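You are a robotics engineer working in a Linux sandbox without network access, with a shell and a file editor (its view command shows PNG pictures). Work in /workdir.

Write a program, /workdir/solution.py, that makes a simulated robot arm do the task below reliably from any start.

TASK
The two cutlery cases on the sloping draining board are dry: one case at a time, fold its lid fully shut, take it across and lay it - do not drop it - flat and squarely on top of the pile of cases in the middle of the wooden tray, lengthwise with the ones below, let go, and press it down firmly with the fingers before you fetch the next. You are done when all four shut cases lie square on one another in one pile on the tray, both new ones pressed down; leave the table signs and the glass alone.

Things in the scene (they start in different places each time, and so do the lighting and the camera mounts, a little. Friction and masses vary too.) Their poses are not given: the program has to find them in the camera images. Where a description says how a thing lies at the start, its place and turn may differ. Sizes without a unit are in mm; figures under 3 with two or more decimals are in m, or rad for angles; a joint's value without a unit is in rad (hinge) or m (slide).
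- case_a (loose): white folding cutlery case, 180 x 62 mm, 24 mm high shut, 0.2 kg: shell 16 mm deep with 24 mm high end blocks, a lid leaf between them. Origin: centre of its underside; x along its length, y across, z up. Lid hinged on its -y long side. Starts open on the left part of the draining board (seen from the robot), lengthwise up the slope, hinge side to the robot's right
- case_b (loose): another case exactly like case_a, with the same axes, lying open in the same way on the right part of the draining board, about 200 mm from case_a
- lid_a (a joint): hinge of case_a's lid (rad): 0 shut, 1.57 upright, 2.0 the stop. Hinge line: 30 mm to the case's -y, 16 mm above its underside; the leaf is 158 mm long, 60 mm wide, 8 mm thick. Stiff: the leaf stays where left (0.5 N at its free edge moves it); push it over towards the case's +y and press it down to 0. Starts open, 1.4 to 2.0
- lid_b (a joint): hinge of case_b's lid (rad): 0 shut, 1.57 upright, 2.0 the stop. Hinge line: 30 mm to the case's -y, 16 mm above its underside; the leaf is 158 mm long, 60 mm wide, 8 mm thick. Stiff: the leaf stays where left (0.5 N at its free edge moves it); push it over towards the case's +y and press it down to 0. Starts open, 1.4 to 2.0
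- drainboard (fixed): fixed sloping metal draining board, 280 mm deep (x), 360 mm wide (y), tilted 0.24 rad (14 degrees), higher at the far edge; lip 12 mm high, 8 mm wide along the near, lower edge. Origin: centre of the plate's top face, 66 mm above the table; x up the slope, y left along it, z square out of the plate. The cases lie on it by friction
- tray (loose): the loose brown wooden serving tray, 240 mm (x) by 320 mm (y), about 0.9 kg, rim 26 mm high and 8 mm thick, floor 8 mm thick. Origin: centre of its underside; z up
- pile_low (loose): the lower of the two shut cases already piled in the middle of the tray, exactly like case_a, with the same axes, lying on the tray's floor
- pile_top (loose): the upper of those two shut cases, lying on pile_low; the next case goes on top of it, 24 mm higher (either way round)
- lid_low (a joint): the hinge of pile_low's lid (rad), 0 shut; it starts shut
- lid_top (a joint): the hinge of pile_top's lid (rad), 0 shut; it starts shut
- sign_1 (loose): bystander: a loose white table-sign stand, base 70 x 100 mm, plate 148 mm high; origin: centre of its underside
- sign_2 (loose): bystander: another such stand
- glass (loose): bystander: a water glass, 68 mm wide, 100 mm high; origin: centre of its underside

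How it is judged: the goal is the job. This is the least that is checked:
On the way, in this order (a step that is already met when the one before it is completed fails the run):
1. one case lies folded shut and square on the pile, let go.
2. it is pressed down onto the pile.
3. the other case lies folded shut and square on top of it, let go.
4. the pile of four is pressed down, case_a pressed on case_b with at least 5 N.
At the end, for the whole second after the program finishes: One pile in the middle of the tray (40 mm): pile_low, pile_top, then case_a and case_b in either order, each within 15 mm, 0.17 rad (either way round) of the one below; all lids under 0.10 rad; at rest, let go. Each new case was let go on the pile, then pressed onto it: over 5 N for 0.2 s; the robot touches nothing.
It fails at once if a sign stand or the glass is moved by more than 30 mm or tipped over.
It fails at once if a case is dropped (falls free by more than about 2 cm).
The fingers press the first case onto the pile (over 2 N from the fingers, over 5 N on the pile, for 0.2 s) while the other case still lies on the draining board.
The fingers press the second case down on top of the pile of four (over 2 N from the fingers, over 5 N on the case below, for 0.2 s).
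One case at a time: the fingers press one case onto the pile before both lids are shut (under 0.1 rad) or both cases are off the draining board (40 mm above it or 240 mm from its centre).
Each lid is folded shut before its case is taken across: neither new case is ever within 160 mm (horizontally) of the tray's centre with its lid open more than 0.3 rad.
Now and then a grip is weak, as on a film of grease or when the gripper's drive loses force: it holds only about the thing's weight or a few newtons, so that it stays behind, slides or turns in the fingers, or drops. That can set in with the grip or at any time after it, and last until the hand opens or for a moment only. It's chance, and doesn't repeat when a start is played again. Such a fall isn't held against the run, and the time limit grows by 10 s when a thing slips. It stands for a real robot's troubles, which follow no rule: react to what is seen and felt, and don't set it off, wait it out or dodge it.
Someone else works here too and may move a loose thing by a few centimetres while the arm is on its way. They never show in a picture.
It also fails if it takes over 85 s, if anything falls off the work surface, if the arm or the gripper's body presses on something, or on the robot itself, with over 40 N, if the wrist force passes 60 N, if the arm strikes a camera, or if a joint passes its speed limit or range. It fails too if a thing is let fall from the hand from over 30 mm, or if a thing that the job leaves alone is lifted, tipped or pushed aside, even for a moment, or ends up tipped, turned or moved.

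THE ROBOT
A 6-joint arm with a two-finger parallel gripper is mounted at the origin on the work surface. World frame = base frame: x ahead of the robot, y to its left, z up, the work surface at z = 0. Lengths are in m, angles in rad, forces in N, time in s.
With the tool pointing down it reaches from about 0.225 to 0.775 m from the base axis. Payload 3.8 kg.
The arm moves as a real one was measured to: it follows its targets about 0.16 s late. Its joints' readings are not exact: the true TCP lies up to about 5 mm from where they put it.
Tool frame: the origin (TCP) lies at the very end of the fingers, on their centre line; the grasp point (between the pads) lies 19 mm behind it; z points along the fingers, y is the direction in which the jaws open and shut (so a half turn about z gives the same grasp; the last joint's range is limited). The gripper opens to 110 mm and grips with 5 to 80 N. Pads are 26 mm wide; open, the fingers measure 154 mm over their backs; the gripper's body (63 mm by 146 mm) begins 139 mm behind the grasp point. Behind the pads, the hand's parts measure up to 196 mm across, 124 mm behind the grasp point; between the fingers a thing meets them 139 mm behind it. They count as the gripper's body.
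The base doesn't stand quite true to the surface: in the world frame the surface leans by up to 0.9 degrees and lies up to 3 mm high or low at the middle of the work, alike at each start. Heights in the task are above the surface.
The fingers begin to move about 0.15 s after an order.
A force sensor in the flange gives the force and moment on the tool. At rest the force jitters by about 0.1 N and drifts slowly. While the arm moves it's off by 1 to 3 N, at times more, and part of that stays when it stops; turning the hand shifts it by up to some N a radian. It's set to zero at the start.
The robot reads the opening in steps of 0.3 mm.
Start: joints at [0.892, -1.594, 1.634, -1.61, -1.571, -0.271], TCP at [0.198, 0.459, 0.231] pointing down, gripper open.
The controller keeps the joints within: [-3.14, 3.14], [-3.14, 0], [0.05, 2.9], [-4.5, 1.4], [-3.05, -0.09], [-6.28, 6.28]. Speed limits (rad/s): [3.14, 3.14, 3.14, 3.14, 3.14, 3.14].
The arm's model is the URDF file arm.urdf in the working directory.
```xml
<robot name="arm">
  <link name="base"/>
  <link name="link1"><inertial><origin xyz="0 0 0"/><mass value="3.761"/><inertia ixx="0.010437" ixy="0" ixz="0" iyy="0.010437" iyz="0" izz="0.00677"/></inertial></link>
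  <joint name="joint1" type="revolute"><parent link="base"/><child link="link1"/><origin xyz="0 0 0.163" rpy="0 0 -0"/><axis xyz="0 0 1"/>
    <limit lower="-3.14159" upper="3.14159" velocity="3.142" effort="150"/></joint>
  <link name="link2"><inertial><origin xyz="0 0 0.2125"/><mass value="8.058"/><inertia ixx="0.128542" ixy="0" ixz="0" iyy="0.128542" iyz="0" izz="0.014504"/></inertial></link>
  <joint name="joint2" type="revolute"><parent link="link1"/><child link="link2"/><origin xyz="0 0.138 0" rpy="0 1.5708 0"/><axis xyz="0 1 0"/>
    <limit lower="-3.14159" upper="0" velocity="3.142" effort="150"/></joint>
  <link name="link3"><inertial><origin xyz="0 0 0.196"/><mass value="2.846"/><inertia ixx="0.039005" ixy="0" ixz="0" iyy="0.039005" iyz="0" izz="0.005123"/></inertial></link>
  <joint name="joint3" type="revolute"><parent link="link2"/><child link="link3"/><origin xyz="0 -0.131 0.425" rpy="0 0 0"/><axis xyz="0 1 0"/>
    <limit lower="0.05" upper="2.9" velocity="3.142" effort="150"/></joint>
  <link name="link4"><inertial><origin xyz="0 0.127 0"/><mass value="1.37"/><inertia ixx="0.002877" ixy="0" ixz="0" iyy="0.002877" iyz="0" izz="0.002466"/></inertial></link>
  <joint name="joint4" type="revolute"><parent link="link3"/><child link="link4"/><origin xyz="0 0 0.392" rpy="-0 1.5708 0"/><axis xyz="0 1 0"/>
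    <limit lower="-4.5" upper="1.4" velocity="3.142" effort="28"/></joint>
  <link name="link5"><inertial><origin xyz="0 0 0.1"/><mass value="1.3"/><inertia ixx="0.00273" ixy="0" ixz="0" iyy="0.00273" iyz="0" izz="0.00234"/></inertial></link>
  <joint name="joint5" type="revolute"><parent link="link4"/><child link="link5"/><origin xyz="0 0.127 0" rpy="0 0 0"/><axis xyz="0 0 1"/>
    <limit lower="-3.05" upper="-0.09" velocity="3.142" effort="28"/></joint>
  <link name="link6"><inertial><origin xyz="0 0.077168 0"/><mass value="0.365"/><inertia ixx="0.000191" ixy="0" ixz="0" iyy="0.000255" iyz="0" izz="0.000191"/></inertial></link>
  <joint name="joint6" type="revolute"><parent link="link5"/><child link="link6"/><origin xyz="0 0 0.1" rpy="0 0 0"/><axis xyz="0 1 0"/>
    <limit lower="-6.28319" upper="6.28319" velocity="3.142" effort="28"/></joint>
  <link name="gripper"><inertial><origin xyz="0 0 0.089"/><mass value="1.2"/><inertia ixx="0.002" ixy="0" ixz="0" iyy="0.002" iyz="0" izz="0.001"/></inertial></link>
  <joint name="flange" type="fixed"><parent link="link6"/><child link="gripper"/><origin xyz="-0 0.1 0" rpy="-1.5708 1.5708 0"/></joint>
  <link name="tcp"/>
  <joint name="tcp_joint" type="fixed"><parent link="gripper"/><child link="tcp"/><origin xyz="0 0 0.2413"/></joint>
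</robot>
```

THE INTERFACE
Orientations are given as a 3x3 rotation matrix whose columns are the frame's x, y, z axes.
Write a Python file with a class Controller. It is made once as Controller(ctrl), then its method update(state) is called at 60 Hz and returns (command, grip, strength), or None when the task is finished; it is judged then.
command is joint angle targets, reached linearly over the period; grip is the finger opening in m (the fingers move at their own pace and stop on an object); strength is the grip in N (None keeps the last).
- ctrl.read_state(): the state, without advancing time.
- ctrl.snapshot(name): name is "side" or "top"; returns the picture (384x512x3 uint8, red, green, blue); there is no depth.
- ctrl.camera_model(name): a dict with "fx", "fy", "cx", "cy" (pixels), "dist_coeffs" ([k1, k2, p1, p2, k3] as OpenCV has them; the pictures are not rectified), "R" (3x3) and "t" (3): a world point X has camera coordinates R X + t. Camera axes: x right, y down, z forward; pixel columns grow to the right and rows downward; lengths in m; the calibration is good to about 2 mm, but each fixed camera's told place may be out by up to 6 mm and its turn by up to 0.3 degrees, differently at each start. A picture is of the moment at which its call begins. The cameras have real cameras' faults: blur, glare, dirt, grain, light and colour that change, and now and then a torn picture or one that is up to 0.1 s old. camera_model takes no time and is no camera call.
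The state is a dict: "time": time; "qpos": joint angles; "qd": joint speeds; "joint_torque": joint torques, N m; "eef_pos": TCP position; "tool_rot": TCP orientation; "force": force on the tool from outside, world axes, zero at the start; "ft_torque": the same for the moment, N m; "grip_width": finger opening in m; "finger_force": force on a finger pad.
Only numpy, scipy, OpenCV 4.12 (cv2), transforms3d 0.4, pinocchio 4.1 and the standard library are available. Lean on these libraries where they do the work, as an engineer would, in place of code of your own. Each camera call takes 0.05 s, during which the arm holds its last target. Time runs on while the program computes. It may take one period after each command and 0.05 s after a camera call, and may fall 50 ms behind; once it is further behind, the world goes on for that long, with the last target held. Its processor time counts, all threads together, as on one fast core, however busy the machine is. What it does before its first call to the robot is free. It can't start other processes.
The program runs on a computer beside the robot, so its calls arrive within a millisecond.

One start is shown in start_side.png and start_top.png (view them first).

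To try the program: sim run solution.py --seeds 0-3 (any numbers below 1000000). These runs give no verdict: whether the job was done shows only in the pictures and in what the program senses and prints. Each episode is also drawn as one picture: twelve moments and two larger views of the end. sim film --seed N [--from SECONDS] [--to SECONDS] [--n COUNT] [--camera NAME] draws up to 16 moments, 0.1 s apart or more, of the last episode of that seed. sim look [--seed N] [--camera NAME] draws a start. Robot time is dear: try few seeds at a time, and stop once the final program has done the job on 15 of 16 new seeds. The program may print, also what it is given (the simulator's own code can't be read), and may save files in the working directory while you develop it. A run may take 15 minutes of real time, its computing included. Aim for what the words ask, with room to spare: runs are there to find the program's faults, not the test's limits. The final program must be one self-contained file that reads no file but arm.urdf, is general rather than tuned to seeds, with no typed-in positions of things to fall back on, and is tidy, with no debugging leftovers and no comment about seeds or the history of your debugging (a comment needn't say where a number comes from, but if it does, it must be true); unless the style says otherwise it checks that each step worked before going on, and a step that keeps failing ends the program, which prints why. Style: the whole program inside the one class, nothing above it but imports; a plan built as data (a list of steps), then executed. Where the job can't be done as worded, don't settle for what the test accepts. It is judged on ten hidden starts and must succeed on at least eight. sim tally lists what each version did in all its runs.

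```bash
cd /workdir; ls -la; sim --help; sim run --help; sim look --help; sim film --help; nproc; python3 -c "import cv2,pinocchio,scipy;print(cv2.__version__)"
```

View /workdir/start_side.png

View /workdir/start_top.png

```text
total 724
drwxr-xr-x  3 agent agent   4096 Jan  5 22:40 .
drwxr-xr-x 23 root  root    4096 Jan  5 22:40 ..
-rw-r--r--  1 agent agent   2853 Jan  1  1970 arm.urdf
drwxr-xr-x  2 agent agent   4096 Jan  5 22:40 pics
-rw-r--r--  1 agent agent 458779 Jan  1  1970 start_side.png
-rw-r--r--  1 agent agent 260380 Jan  1  1970 start_top.png
usage: sim [-h] {run,look,film,tally} ...

positional arguments:
  {run,look,film,tally}

options:
  -h, --help            show this help message and exit
usage: sim run [-h] [--seeds SEEDS] [--film] program

positional arguments:
  program

options:
  -h, --help     show this help message and exit
  --seeds SEEDS
  --film
usage: sim look [-h] [--seed SEED] [--camera CAMERA]

options:
  -h, --help       show this help message and exit
  --seed SEED
  --camera CAMERA
usage: sim film [-h] [--seed SEED] [--from START] [--to STOP] [--n N]
                [--camera CAMERA]

options:
  -h, --help       show this help message and exit
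  --seed SEED
  --from START
  --to STOP
  --n N
  --camera CAMERA
4
4.12.0
```

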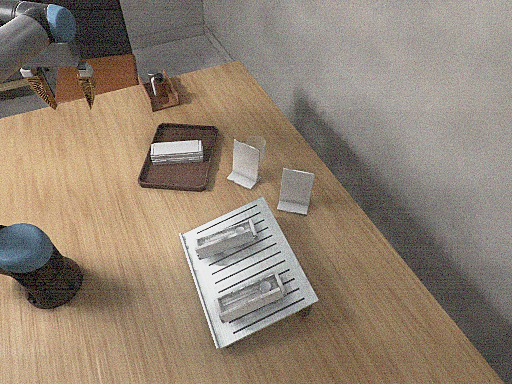

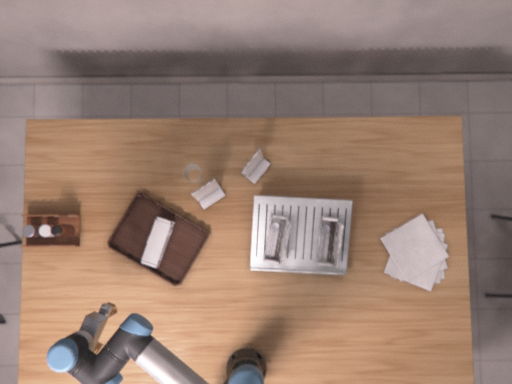

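```bash
cd /workdir; for s in 0 1 2 3; do sim look --seed $s; done; ls -la pics; sim tally; cat arm.urdf | tail -5
```

```text
picture: /workdir/pics/look_1.png
picture: /workdir/pics/look_2.png
picture: /workdir/pics/look_3.png
picture: /workdir/pics/look_4.png
total 1188
drwxr-xr-x 2 agent agent   4096 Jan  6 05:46 .
drwxr-xr-x 3 agent agent   4096 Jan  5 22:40 ..
-rw-r--r-- 1 agent agent 298471 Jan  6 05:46 look_1.png
-rw-r--r-- 1 agent agent 287376 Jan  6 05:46 look_2.png
-rw-r--r-- 1 agent agent 298202 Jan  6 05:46 look_3.png
-rw-r--r-- 1 agent agent 317868 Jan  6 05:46 look_4.png
no runs yet
  <link name="gripper"><inertial><origin xyz="0 0 0.089"/><mass value="1.2"/><inertia ixx="0.002" ixy="0" ixz="0" iyy="0.002" iyz="0" izz="0.001"/></inertial></link>
  <joint name="flange" type="fixed"><parent link="link6"/><child link="gripper"/><origin xyz="-0 0.1 0" rpy="-1.5708 1.5708 0"/></joint>
  <link name="tcp"/>
  <joint name="tcp_joint" type="fixed"><parent link="gripper"/><child link="tcp"/><origin xyz="0 0 0.2413"/></joint>
</robot>
```

```bash
cd /workdir; mkdir -p data; cat > grab.py <<'E'
import numpy as np, pickle, glob
class Controller:
    def __init__(s, ctrl):
        s.c=ctrl
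    def update(s, st):
        d={'st':st}
        for n in ('top','side'):
            d[n]=[s.c.snapshot(n) for _ in range(5)]
            d[n+'_cam']=s.c.camera_model(n)
        k=abs(hash(tuple(np.round(np.array(d['top_cam']['t']),6))))%100000
        pickle.dump(d,open('/workdir/data/g_%05d.pkl'%k,'wb'))
        print(k)
        return None
E
sim run grab.py --seeds 0-11; ls -la data
```

View /workdir/pics/look_1.png

```text
seed 0: ran (1.8 s)
  peaks (forces smoothed over 0.04 s; joint_speed as a share of its limit): {'wrist_N': 0.02, 'joint_speed': 0.0}
  printed:
    98201
seed 1: ran (1.8 s)
  peaks (forces smoothed over 0.04 s; joint_speed as a share of its limit): {'wrist_N': 0.02, 'joint_speed': 0.0}
  printed:
    35174
seed 2: ran (1.8 s)
  peaks (forces smoothed over 0.04 s; joint_speed as a share of its limit): {'wrist_N': 0.02, 'joint_speed': 0.0}
  printed:
    50998
seed 3: ran (1.8 s)
  peaks (forces smoothed over 0.04 s; joint_speed as a share of its limit): {'wrist_N': 0.02, 'joint_speed': 0.0}
  printed:
    45905
seed 4: ran (1.8 s)
  peaks (forces smoothed over 0.04 s; joint_speed as a share of its limit): {'wrist_N': 0.02, 'joint_speed': 0.0}
  printed:
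    10329
seed 5: ran (1.8 s)
  peaks (forces smoothed over 0.04 s; joint_speed as a share of its limit): {'wrist_N': 0.02, 'joint_speed': 0.0}
  printed:
    95091
seed 6: ran (1.8 s)
  peaks (forces smoothed over 0.04 s; joint_speed as a share of its limit): {'wrist_N': 0.02, 'joint_speed': 0.0}
  printed:
    92057
seed 7: ran (1.8 s)
  peaks (forces smoothed over 0.04 s; joint_speed as a share of its limit): {'wrist_N': 0.02, 'joint_speed': 0.0}
  printed:
    18339
seed 8: ran (1.8 s)
  peaks (forces smoothed over 0.04 s; joint_speed as a share of its limit): {'wrist_N': 0.02, 'joint_speed': 0.0}
  printed:
    73497
seed 9: ran (1.8 s)
  peaks (forces smoothed over 0.04 s; joint_speed as a share of its limit): {'wrist_N': 0.02, 'joint_speed': 0.0}
  printed:
    9288
seed 10: ran (1.8 s)
  peaks (forces smoothed over 0.04 s; joint_speed as a share of its limit): {'wrist_N': 0.02, 'joint_speed': 0.0}
  printed:
    95482
seed 11: ran (1.8 s)
  peaks (forces smoothed over 0.04 s; joint_speed as a share of its limit): {'wrist_N': 0.02, 'joint_speed': 0.0}
  printed:
    6387
12 run
total 69176
drwxr-xr-x 2 agent agent    4096 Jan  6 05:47 .
drwxr-xr-x 4 agent agent    4096 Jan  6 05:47 ..
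-rw-r--r-- 1 agent agent 5900151 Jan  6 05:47 g_06387.pkl
-rw-r--r-- 1 agent agent 5900151 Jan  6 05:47 g_09288.pkl
-rw-r--r-- 1 agent agent 5900151 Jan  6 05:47 g_10329.pkl
-rw-r--r-- 1 agent agent 5900151 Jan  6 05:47 g_18339.pkl
-rw-r--r-- 1 agent agent 5900151 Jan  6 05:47 g_35174.pkl
-rw-r--r-- 1 agent agent 5900151 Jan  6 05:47 g_45905.pkl
-rw-r--r-- 1 agent agent 5900151 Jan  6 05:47 g_50998.pkl
-rw-r--r-- 1 agent agent 5900151 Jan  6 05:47 g_73497.pkl
-rw-r--r-- 1 agent agent 5900151 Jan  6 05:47 g_92057.pkl
-rw-r--r-- 1 agent agent 5900151 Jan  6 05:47 g_95091.pkl
-rw-r--r-- 1 agent agent 5900151 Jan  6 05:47 g_95482.pkl
-rw-r--r-- 1 agent agent 5900151 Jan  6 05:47 g_98201.pkl
```

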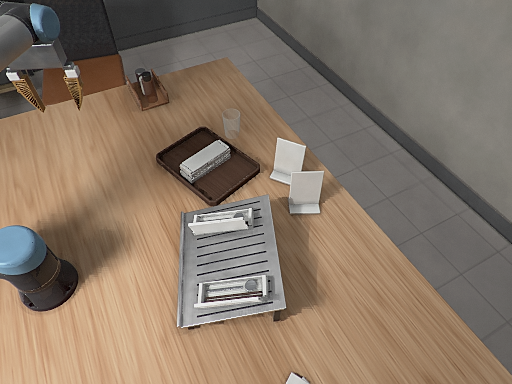

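```bash
cd /workdir/data; i=0; for k in 98201 35174 50998 45905 10329 95091 92057 18339 73497 09288 95482 06387; do [ -f g_$k.pkl ] && mv g_$k.pkl s$i.pkl; i=$((i+1)); done; cd ..; cat > v.py <<'E'
import pickle,numpy as np,cv2
np.set_printoptions(precision=4,suppress=True)
D=[pickle.load(open(f'data/s{i}.pkl','rb')) for i in range(12)]
for d in D[:4]:
    for n in('top','side'):
        c=d[n+'_cam'];print(n,{k:np.array(v) for k,v in c.items() if k not in('R','t')},-np.array(c['R']).T@c['t'])
print(D[0]['st'])
for n in('top','side'):
    im=[np.median(d[n],0).astype('uint8')[...,::-1] for d in D]
    cv2.imwrite(f'pics/all_{n}.png',np.vstack([np.hstack(im[i:i+3]) for i in range(0,12,3)]))
E
python3 v.py
```

View /workdir/pics/all_top.png

View /workdir/pics/all_side.png

```text
top {'fx': array(485.04), 'fy': array(485.04), 'cx': array(253.1), 'cy': array(195.9), 'dist_coeffs': array([0.0227, 0.    , 0.    , 0.    , 0.    ])} [ 0.4959 -0.0305  1.8622]
side {'fx': array(369.104), 'fy': array(369.104), 'cx': array(255.5), 'cy': array(191.5), 'dist_coeffs': array([-0.,  0.,  0.,  0.,  0.])} [ 0.299  -0.6763  0.9739]
top {'fx': array(485.04), 'fy': array(485.04), 'cx': array(253.1), 'cy': array(195.9), 'dist_coeffs': array([0.0227, 0.    , 0.    , 0.    , 0.    ])} [ 0.4786 -0.02    1.8835]
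side {'fx': array(369.104), 'fy': array(369.104), 'cx': array(255.5), 'cy': array(191.5), 'dist_coeffs': array([-0.,  0.,  0.,  0.,  0.])} [ 0.2988 -0.662   0.9883]
top {'fx': array(485.04), 'fy': array(485.04), 'cx': array(253.1), 'cy': array(195.9), 'dist_coeffs': array([0.0227, 0.    , 0.    , 0.    , 0.    ])} [ 0.4901 -0.0031  1.8887]
side {'fx': array(369.104), 'fy': array(369.104), 'cx': array(255.5), 'cy': array(191.5), 'dist_coeffs': array([-0.,  0.,  0.,  0.,  0.])} [ 0.2953 -0.6581  1.0101]
top {'fx': array(485.04), 'fy': array(485.04), 'cx': array(253.1), 'cy': array(195.9), 'dist_coeffs': array([0.0227, 0.    , 0.    , 0.    , 0.    ])} [ 0.5031 -0.0199  1.8894]
side {'fx': array(369.104), 'fy': array(369.104), 'cx': array(255.5), 'cy': array(191.5), 'dist_coeffs': array([-0.,  0.,  0.,  0.,  0.])} [ 0.2786 -0.6524  0.9749]
{'time': 0.0, 'qpos': array([ 0.8917, -1.5943,  1.6338, -1.6103, -1.5708, -0.2713]), 'qd': array([ 0.0002, -0.0003, -0.0011,  0.0005, -0.0007,  0.0004]), 'joint_torque': array([ -0.3361, -23.3693, -24.5689,  -2.8226,  -0.0428,   0.0031]), 'eef_pos': array([0.1983, 0.459 , 0.2311]), 'tool_rot': array([[-0.3966, -0.918 ,  0.    ],
       [-0.918 ,  0.3966,  0.    ],
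       [-0.    , -0.    , -1.    ]]), 'force': array([0., 0., 0.]), 'ft_torque': array([-0.    , -0.0006,  0.0004]), 'finger_force': 0.0, 'grip_width': 0.11046}
```

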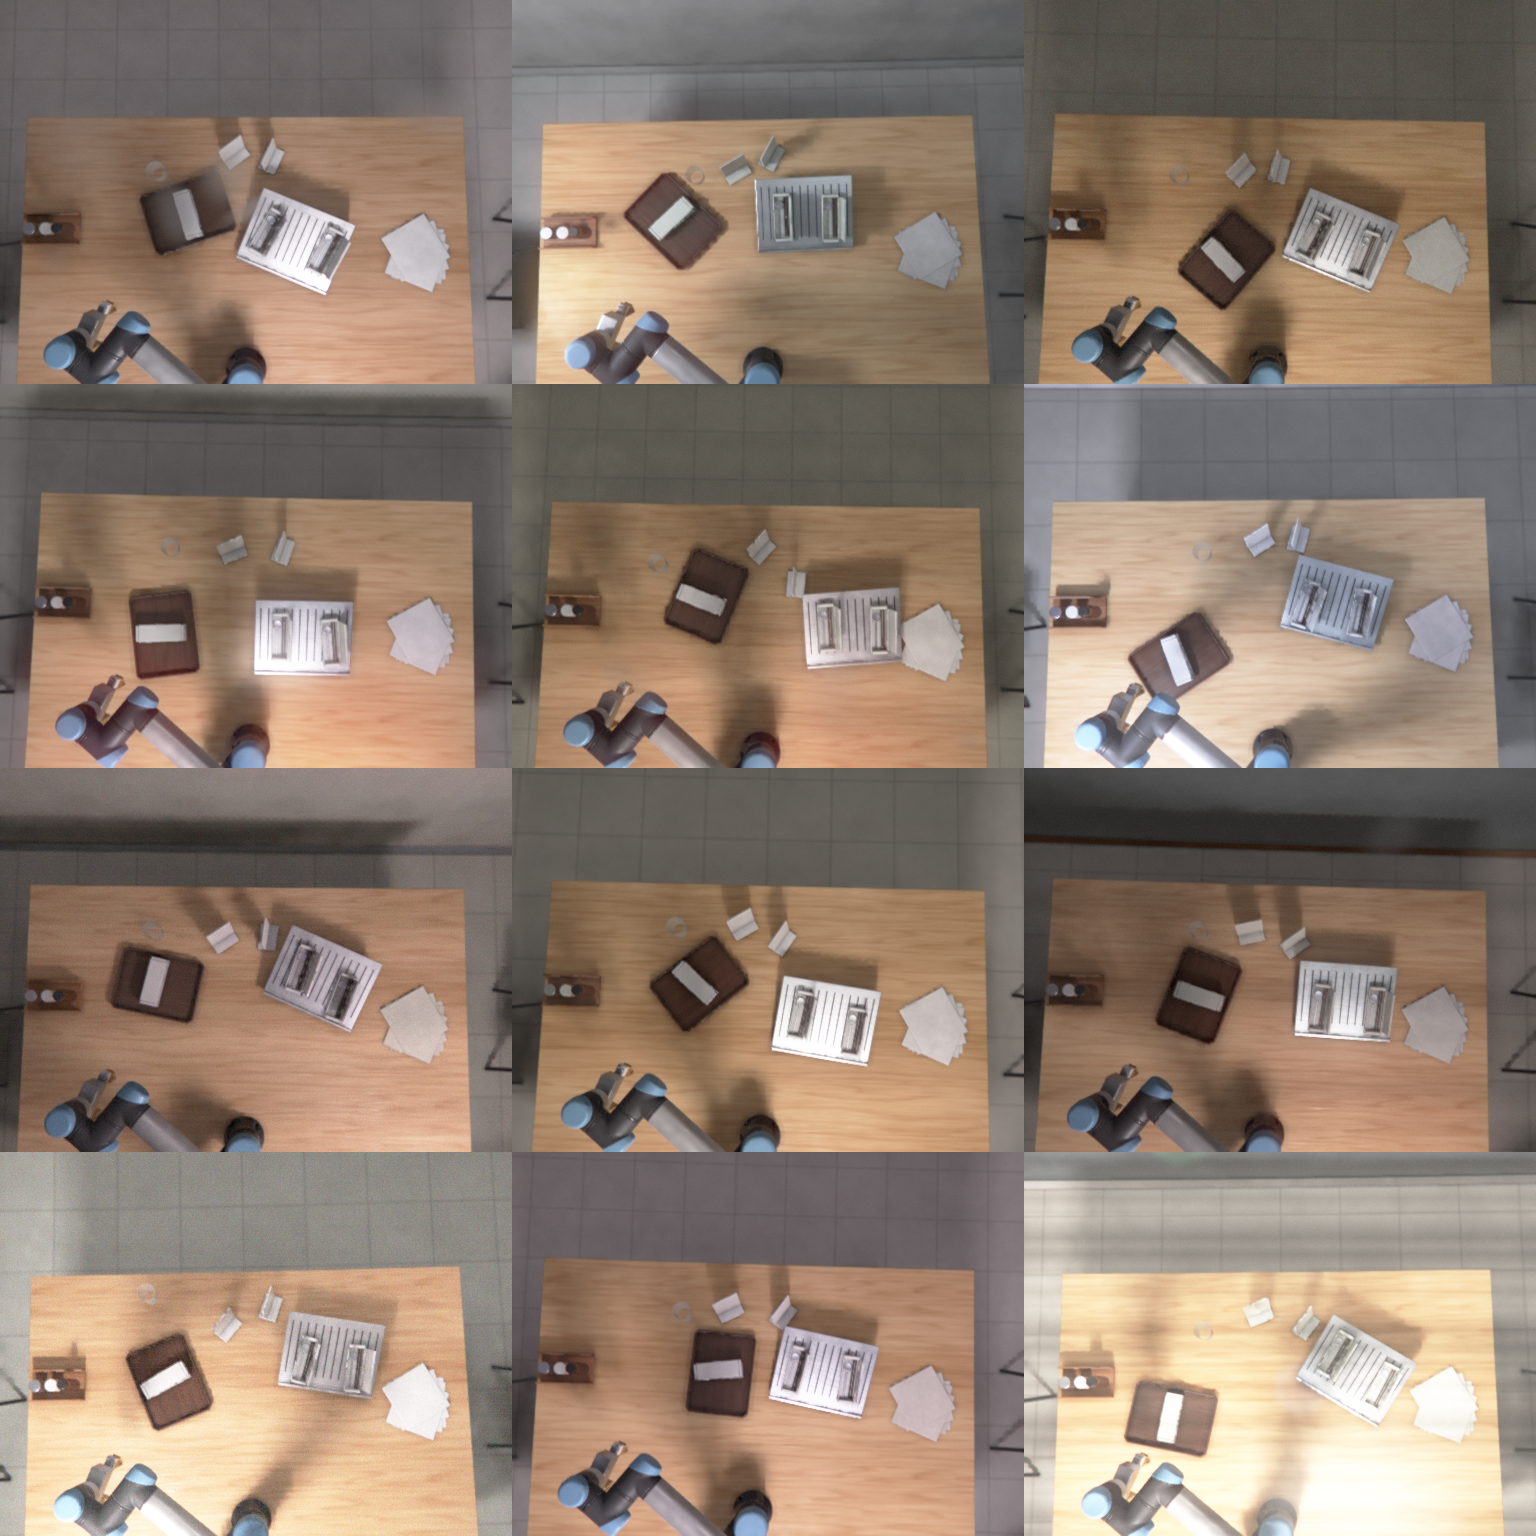

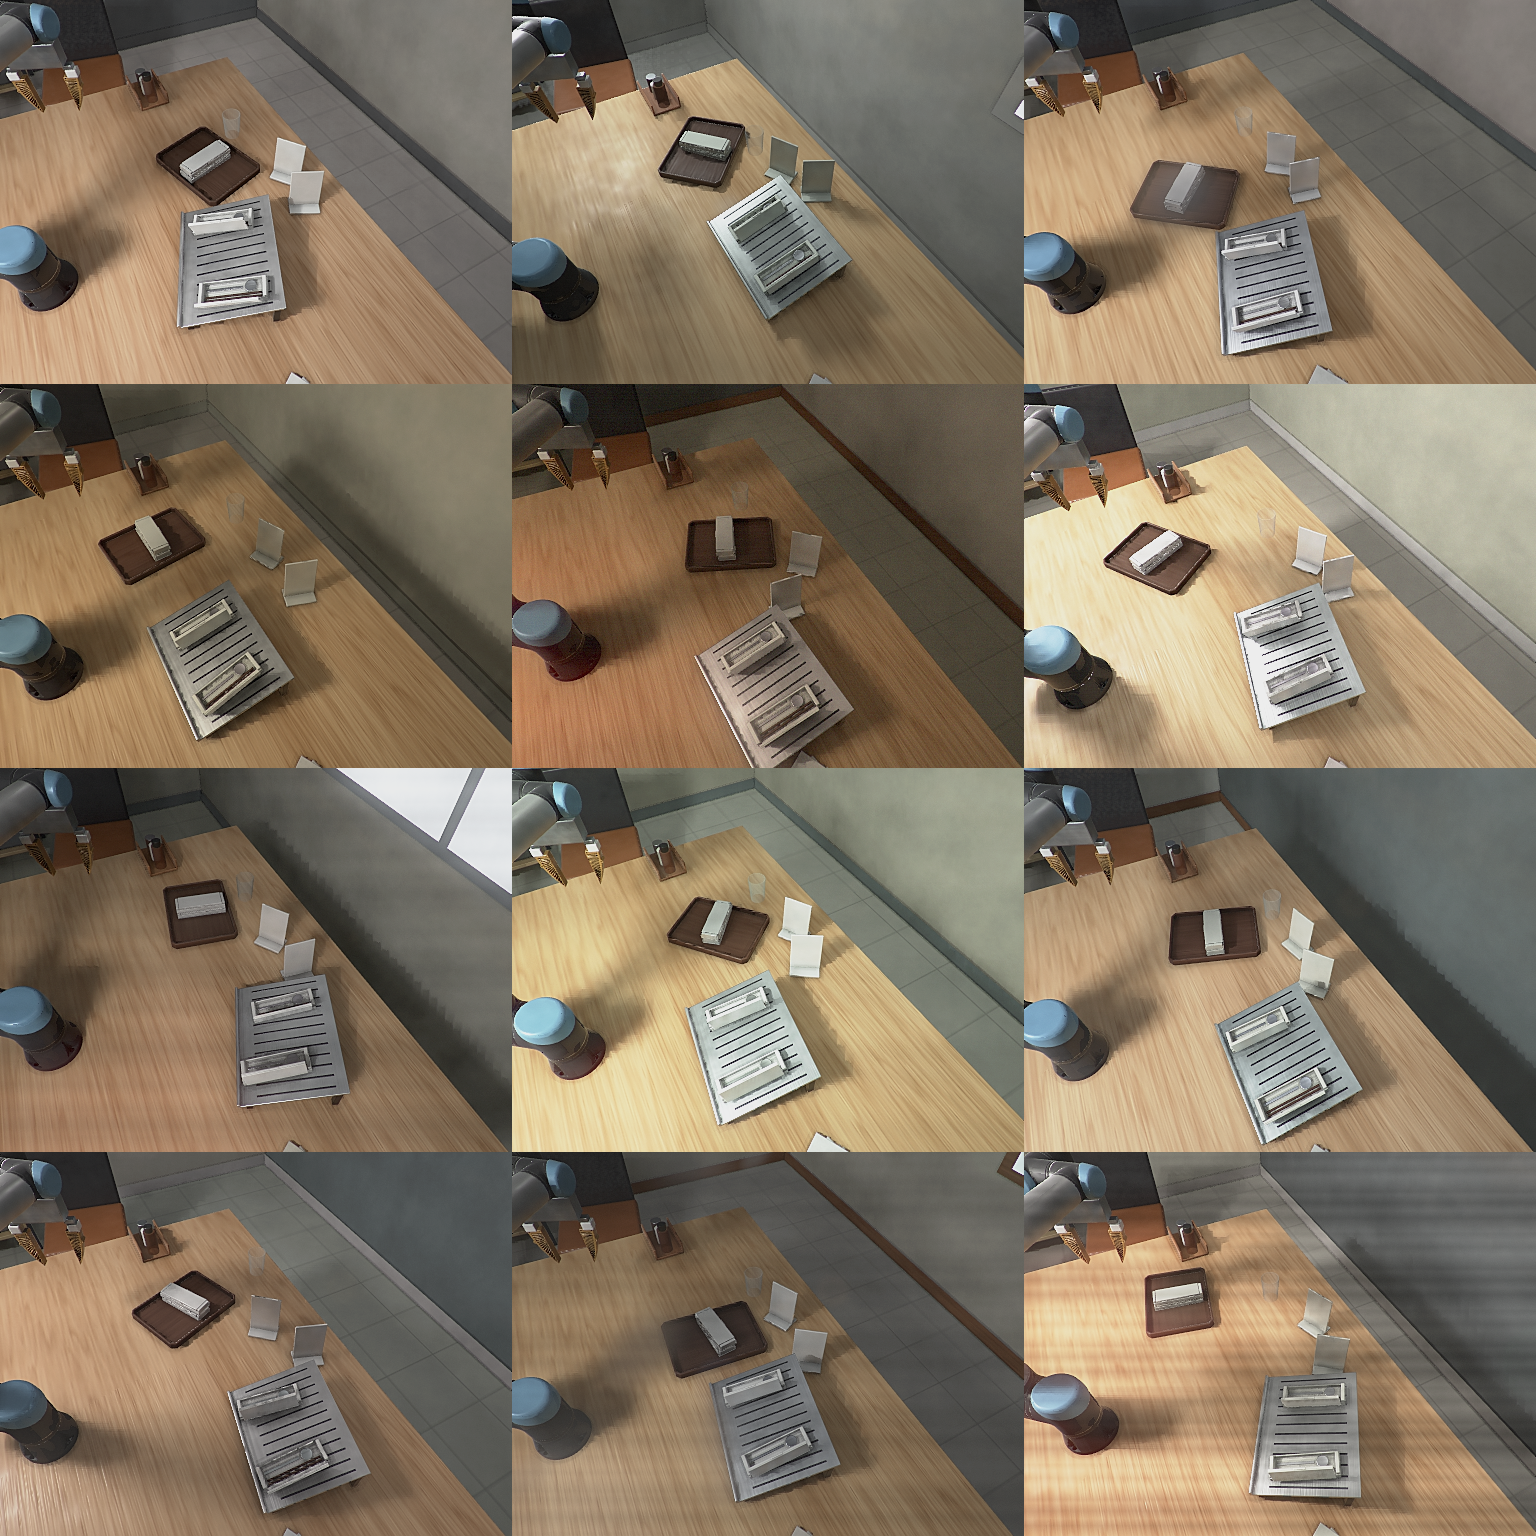

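```bash
cd /workdir; cat > v2.py <<'E'
import pickle,numpy as np,cv2
D=[pickle.load(open(f'data/s{i}.pkl','rb')) for i in range(12)]
def crop(i,n,x,y,r,S=760):
    im=np.mean(D[i][n],0).astype('uint8')[...,::-1]
    return cv2.resize(im[max(0,y-r):y+r,max(0,x-r):x+r],(S,S),interpolation=cv2.INTER_CUBIC)
cv2.imwrite('pics/z.png',np.vstack([np.hstack([crop(0,'side',232,262,75),crop(0,'top',296,240,62)]),np.hstack([crop(7,'side',240,280,80),crop(7,'top',314,252,62)])]))
cv2.imwrite('pics/z2.png',np.vstack([np.hstack([crop(0,'side',207,165,55,600),crop(0,'top',188,212,55,600)]),np.hstack([crop(7,'side',60,70,60,600),crop(7,'top',100,320,55,600)])]))
E
python3 v2.py
```

View /workdir/pics/z.png

View /workdir/pics/z2.png

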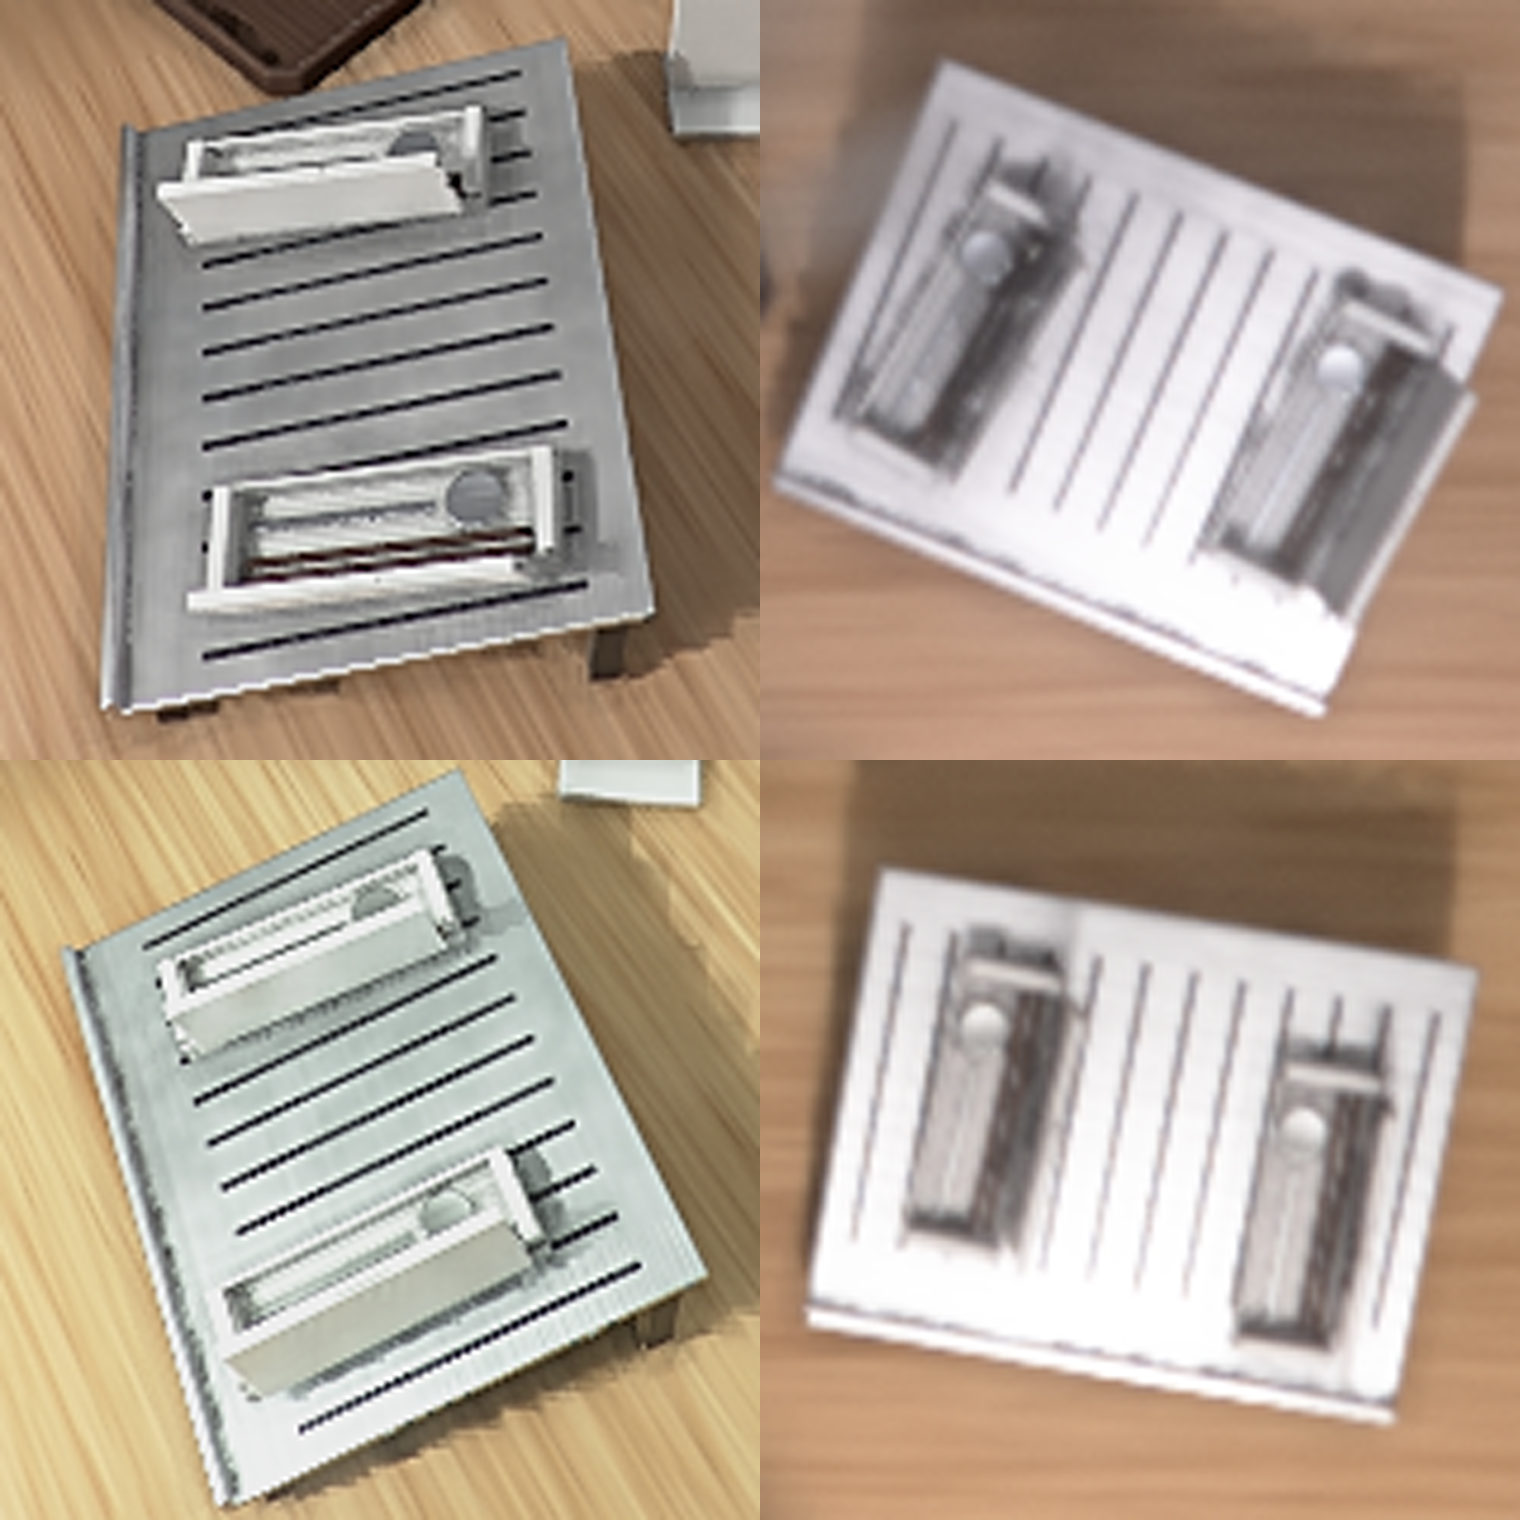

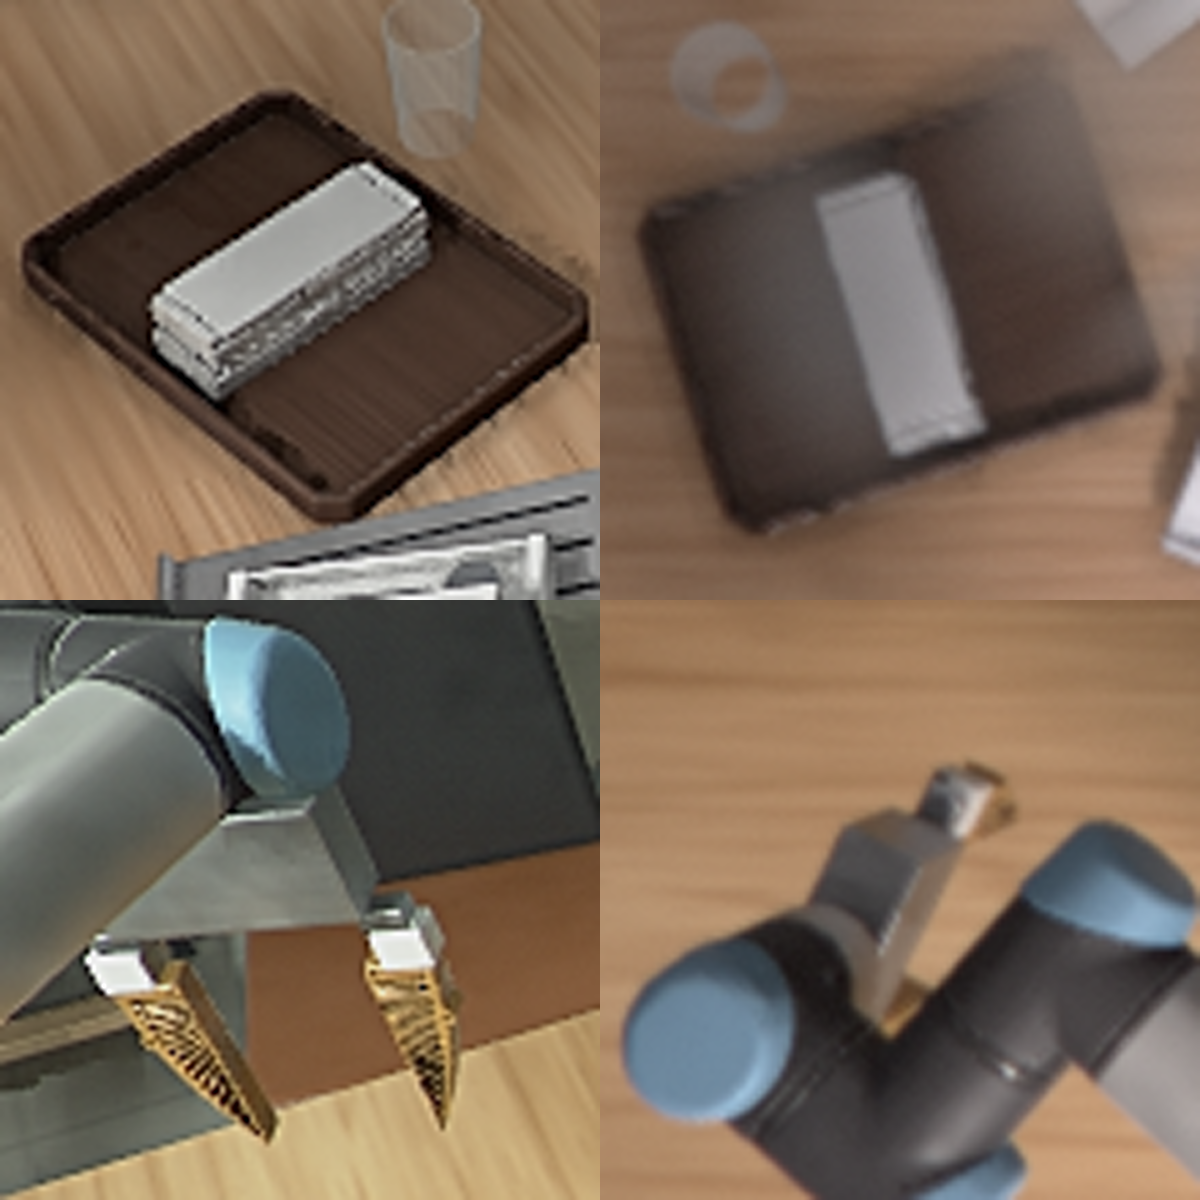

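```bash
cd /workdir; cat > b.py <<'E'
import pickle,numpy as np,cv2,time
from scipy.spatial.transform import Rotation as Rot
from scipy.optimize import minimize
np.set_printoptions(precision=4,suppress=True)
D=[pickle.load(open(f'data/s{i}.pkl','rb')) for i in range(12)]
def proj(c,X):
    p=X@np.array(c['R']).T+c['t']; xy=p[...,:2]/p[...,2:]
    xy=xy*(1+c['dist_coeffs'][0]*(xy**2).sum(-1,keepdims=True))
    return (xy*[c['fx'],c['fy']]+[c['cx'],c['cy']]).astype('f4')
def samp(im,uv): return cv2.remap(im,uv,None,cv2.INTER_LINEAR)
def BR(y): return Rot.from_euler('ZY',[y,-.24]).as_matrix()
outs=[];rect={'top':[],'side':[]}
for d in D:
    im={n:np.median(d[n],0).astype('f4') for n in('top','side')}
    g=.005
    xs=np.arange(.05,.95,g);ys=np.arange(-.7,.7,g)
    X=np.stack(np.broadcast_arrays(xs[:,None],ys[None],.066),-1)
    o=samp(im['top'],proj(d['top_cam'],X))
    w=np.log((o[...,2]+5)/(o[...,0]+5)); m=np.median(w); w=np.clip((w-m)/-m,0,1)
    outs.append(w[::-1,::-1]*255)
    best=(-1e9,)
    k=np.arange(-52,53)*g
    for yaw in np.arange(-1,1,.05):
        a=k[:,None]*np.cos(yaw)+k*np.sin(yaw);b=-k[:,None]*np.sin(yaw)+k*np.cos(yaw)
        e=np.maximum(abs(a)-.136,abs(b)-.18)
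        K=((e<0)*1.-((e>0)&(e<.025))).astype('f4')
        r=cv2.filter2D(w,-1,K,borderType=cv2.BORDER_CONSTANT);i,j=np.unravel_index(r.argmax(),r.shape)
        best=max(best,(r[i,j],xs[i],ys[j],yaw))
    res=[]
    for n in('top','side'):
        I=cv2.GaussianBlur(im[n][...,2],(0,0),.8)
        t=np.linspace(-.95,.95,30)
        P=np.concatenate([np.c_[t*0+.14,t*.18,t*0],np.c_[t*0-.14,t*.18,t*0+.012],np.c_[t*.14,t*0+.18,t*0],np.c_[t*.14,t*0-.18,t*0]])
        N=np.repeat([[1,0,0],[-1,0,0],[0,1,0],[0,-1,0]],30,0)
        p=np.array(best[1:])
        for h in(.008,.002):
            def f(p):
                Q=np.stack([P+N*h,P-N*h])@BR(p[2]).T+[p[0],p[1],.066]
                v=samp(I,proj(d[n+'_cam'],Q));return -np.tanh((v[1]-v[0])/60).sum()
            p=minimize(f,p,method='Nelder-Mead',options=dict(initial_simplex=p+np.r_[np.zeros((1,3)),np.diag([.005,.005,.03])])).x
        res.append(p)
        u=np.arange(.17,-.17,-.001);v=np.arange(.21,-.21,-.001)
        Q=np.stack(np.broadcast_arrays(u[:,None],v[None],0.),-1)@BR(p[2]).T+[p[0],p[1],.066]
        rect[n].append(cv2.remap(im[n],proj(d[n+'_cam'],Q),None,cv2.INTER_CUBIC))
    print(np.array(best[1:]),res[0],res[1]-res[0])
cv2.imwrite('pics/w.png',np.vstack([np.hstack(outs[i:i+4]) for i in range(0,12,4)]))
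R=rect['top']
cv2.imwrite('pics/r.png',np.vstack([np.hstack(R[i:i+4]) for i in range(0,12,4)]+[np.hstack(rect['side'][:2]+[np.mean(rect['side'],0),np.mean(R,0)])])[...,::-1])
from scipy.signal import find_peaks
for n in rect:
    M=np.mean(rect[n],0).mean(-1);pr=M[65:80].mean(0);print(v[find_peaks(-pr,prominence=5)[0]])
    c=M[:,196]-M[:,210];print(u[c<c.min()/2][[0,-1]])
E
python3 b.py
```

View /workdir/pics/r.png

```text
[ 0.475 -0.18  -0.4  ] [ 0.472  -0.18   -0.4044] [-0.0042 -0.0035  0.0063]
[ 0.565 -0.155  0.   ] [ 0.565  -0.1537  0.025 ] [0.0046 0.0042 0.0001]
[ 0.485 -0.265 -0.4  ] [ 0.4824 -0.2621 -0.3735] [-0.0004  0.0015  0.0004]
[ 0.41  -0.195  0.   ] [ 0.4082 -0.1944  0.0018] [ 0.0035  0.0033 -0.0027]
[ 0.465 -0.335  0.1  ] [ 0.4651 -0.3355  0.0896] [ 0.0044 -0.0036  0.0023]
[ 0.54 -0.24 -0.3 ] [ 0.5405 -0.2413 -0.2739] [ 0.0012 -0.0019  0.0033]
[ 0.595 -0.29  -0.4  ] [ 0.5924 -0.2884 -0.4051] [ 0.003   0.0066 -0.0052]
[ 0.435 -0.23  -0.15 ] [ 0.4341 -0.2322 -0.1367] [-0.0024  0.0032 -0.0005]
[ 0.505 -0.29  -0.05 ] [ 0.5031 -0.2922 -0.0461] [ 0.0001 -0.0051 -0.0037]
[ 0.615 -0.31  -0.2  ] [ 0.6137 -0.3109 -0.1772] [ 0.0043 -0.0011 -0.0018]
[ 0.53 -0.25 -0.2 ] [ 0.5293 -0.2482 -0.1921] [ 0.0012  0.0024 -0.0001]
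[ 0.545 -0.3   -0.55 ] [ 0.5453 -0.2995 -0.5461] [ 0.0113  0.0001 -0.0017]
[ 0.187  0.159  0.13   0.101  0.072  0.043  0.014 -0.015 -0.044 -0.073
 -0.102 -0.131 -0.16  -0.186]
[ 0.11  -0.087]
[ 0.18   0.16   0.147  0.131  0.114  0.102  0.073  0.063  0.044  0.034
  0.015  0.003 -0.014 -0.026 -0.043 -0.06  -0.072 -0.101 -0.13  -0.139
 -0.159 -0.169 -0.183]
[ 0.109 -0.089]
[ WARN:0@4.746] global loadsave.cpp:1063 imwrite_ Unsupported depth image for selected encoder is fallbacked to CV_8U.
```

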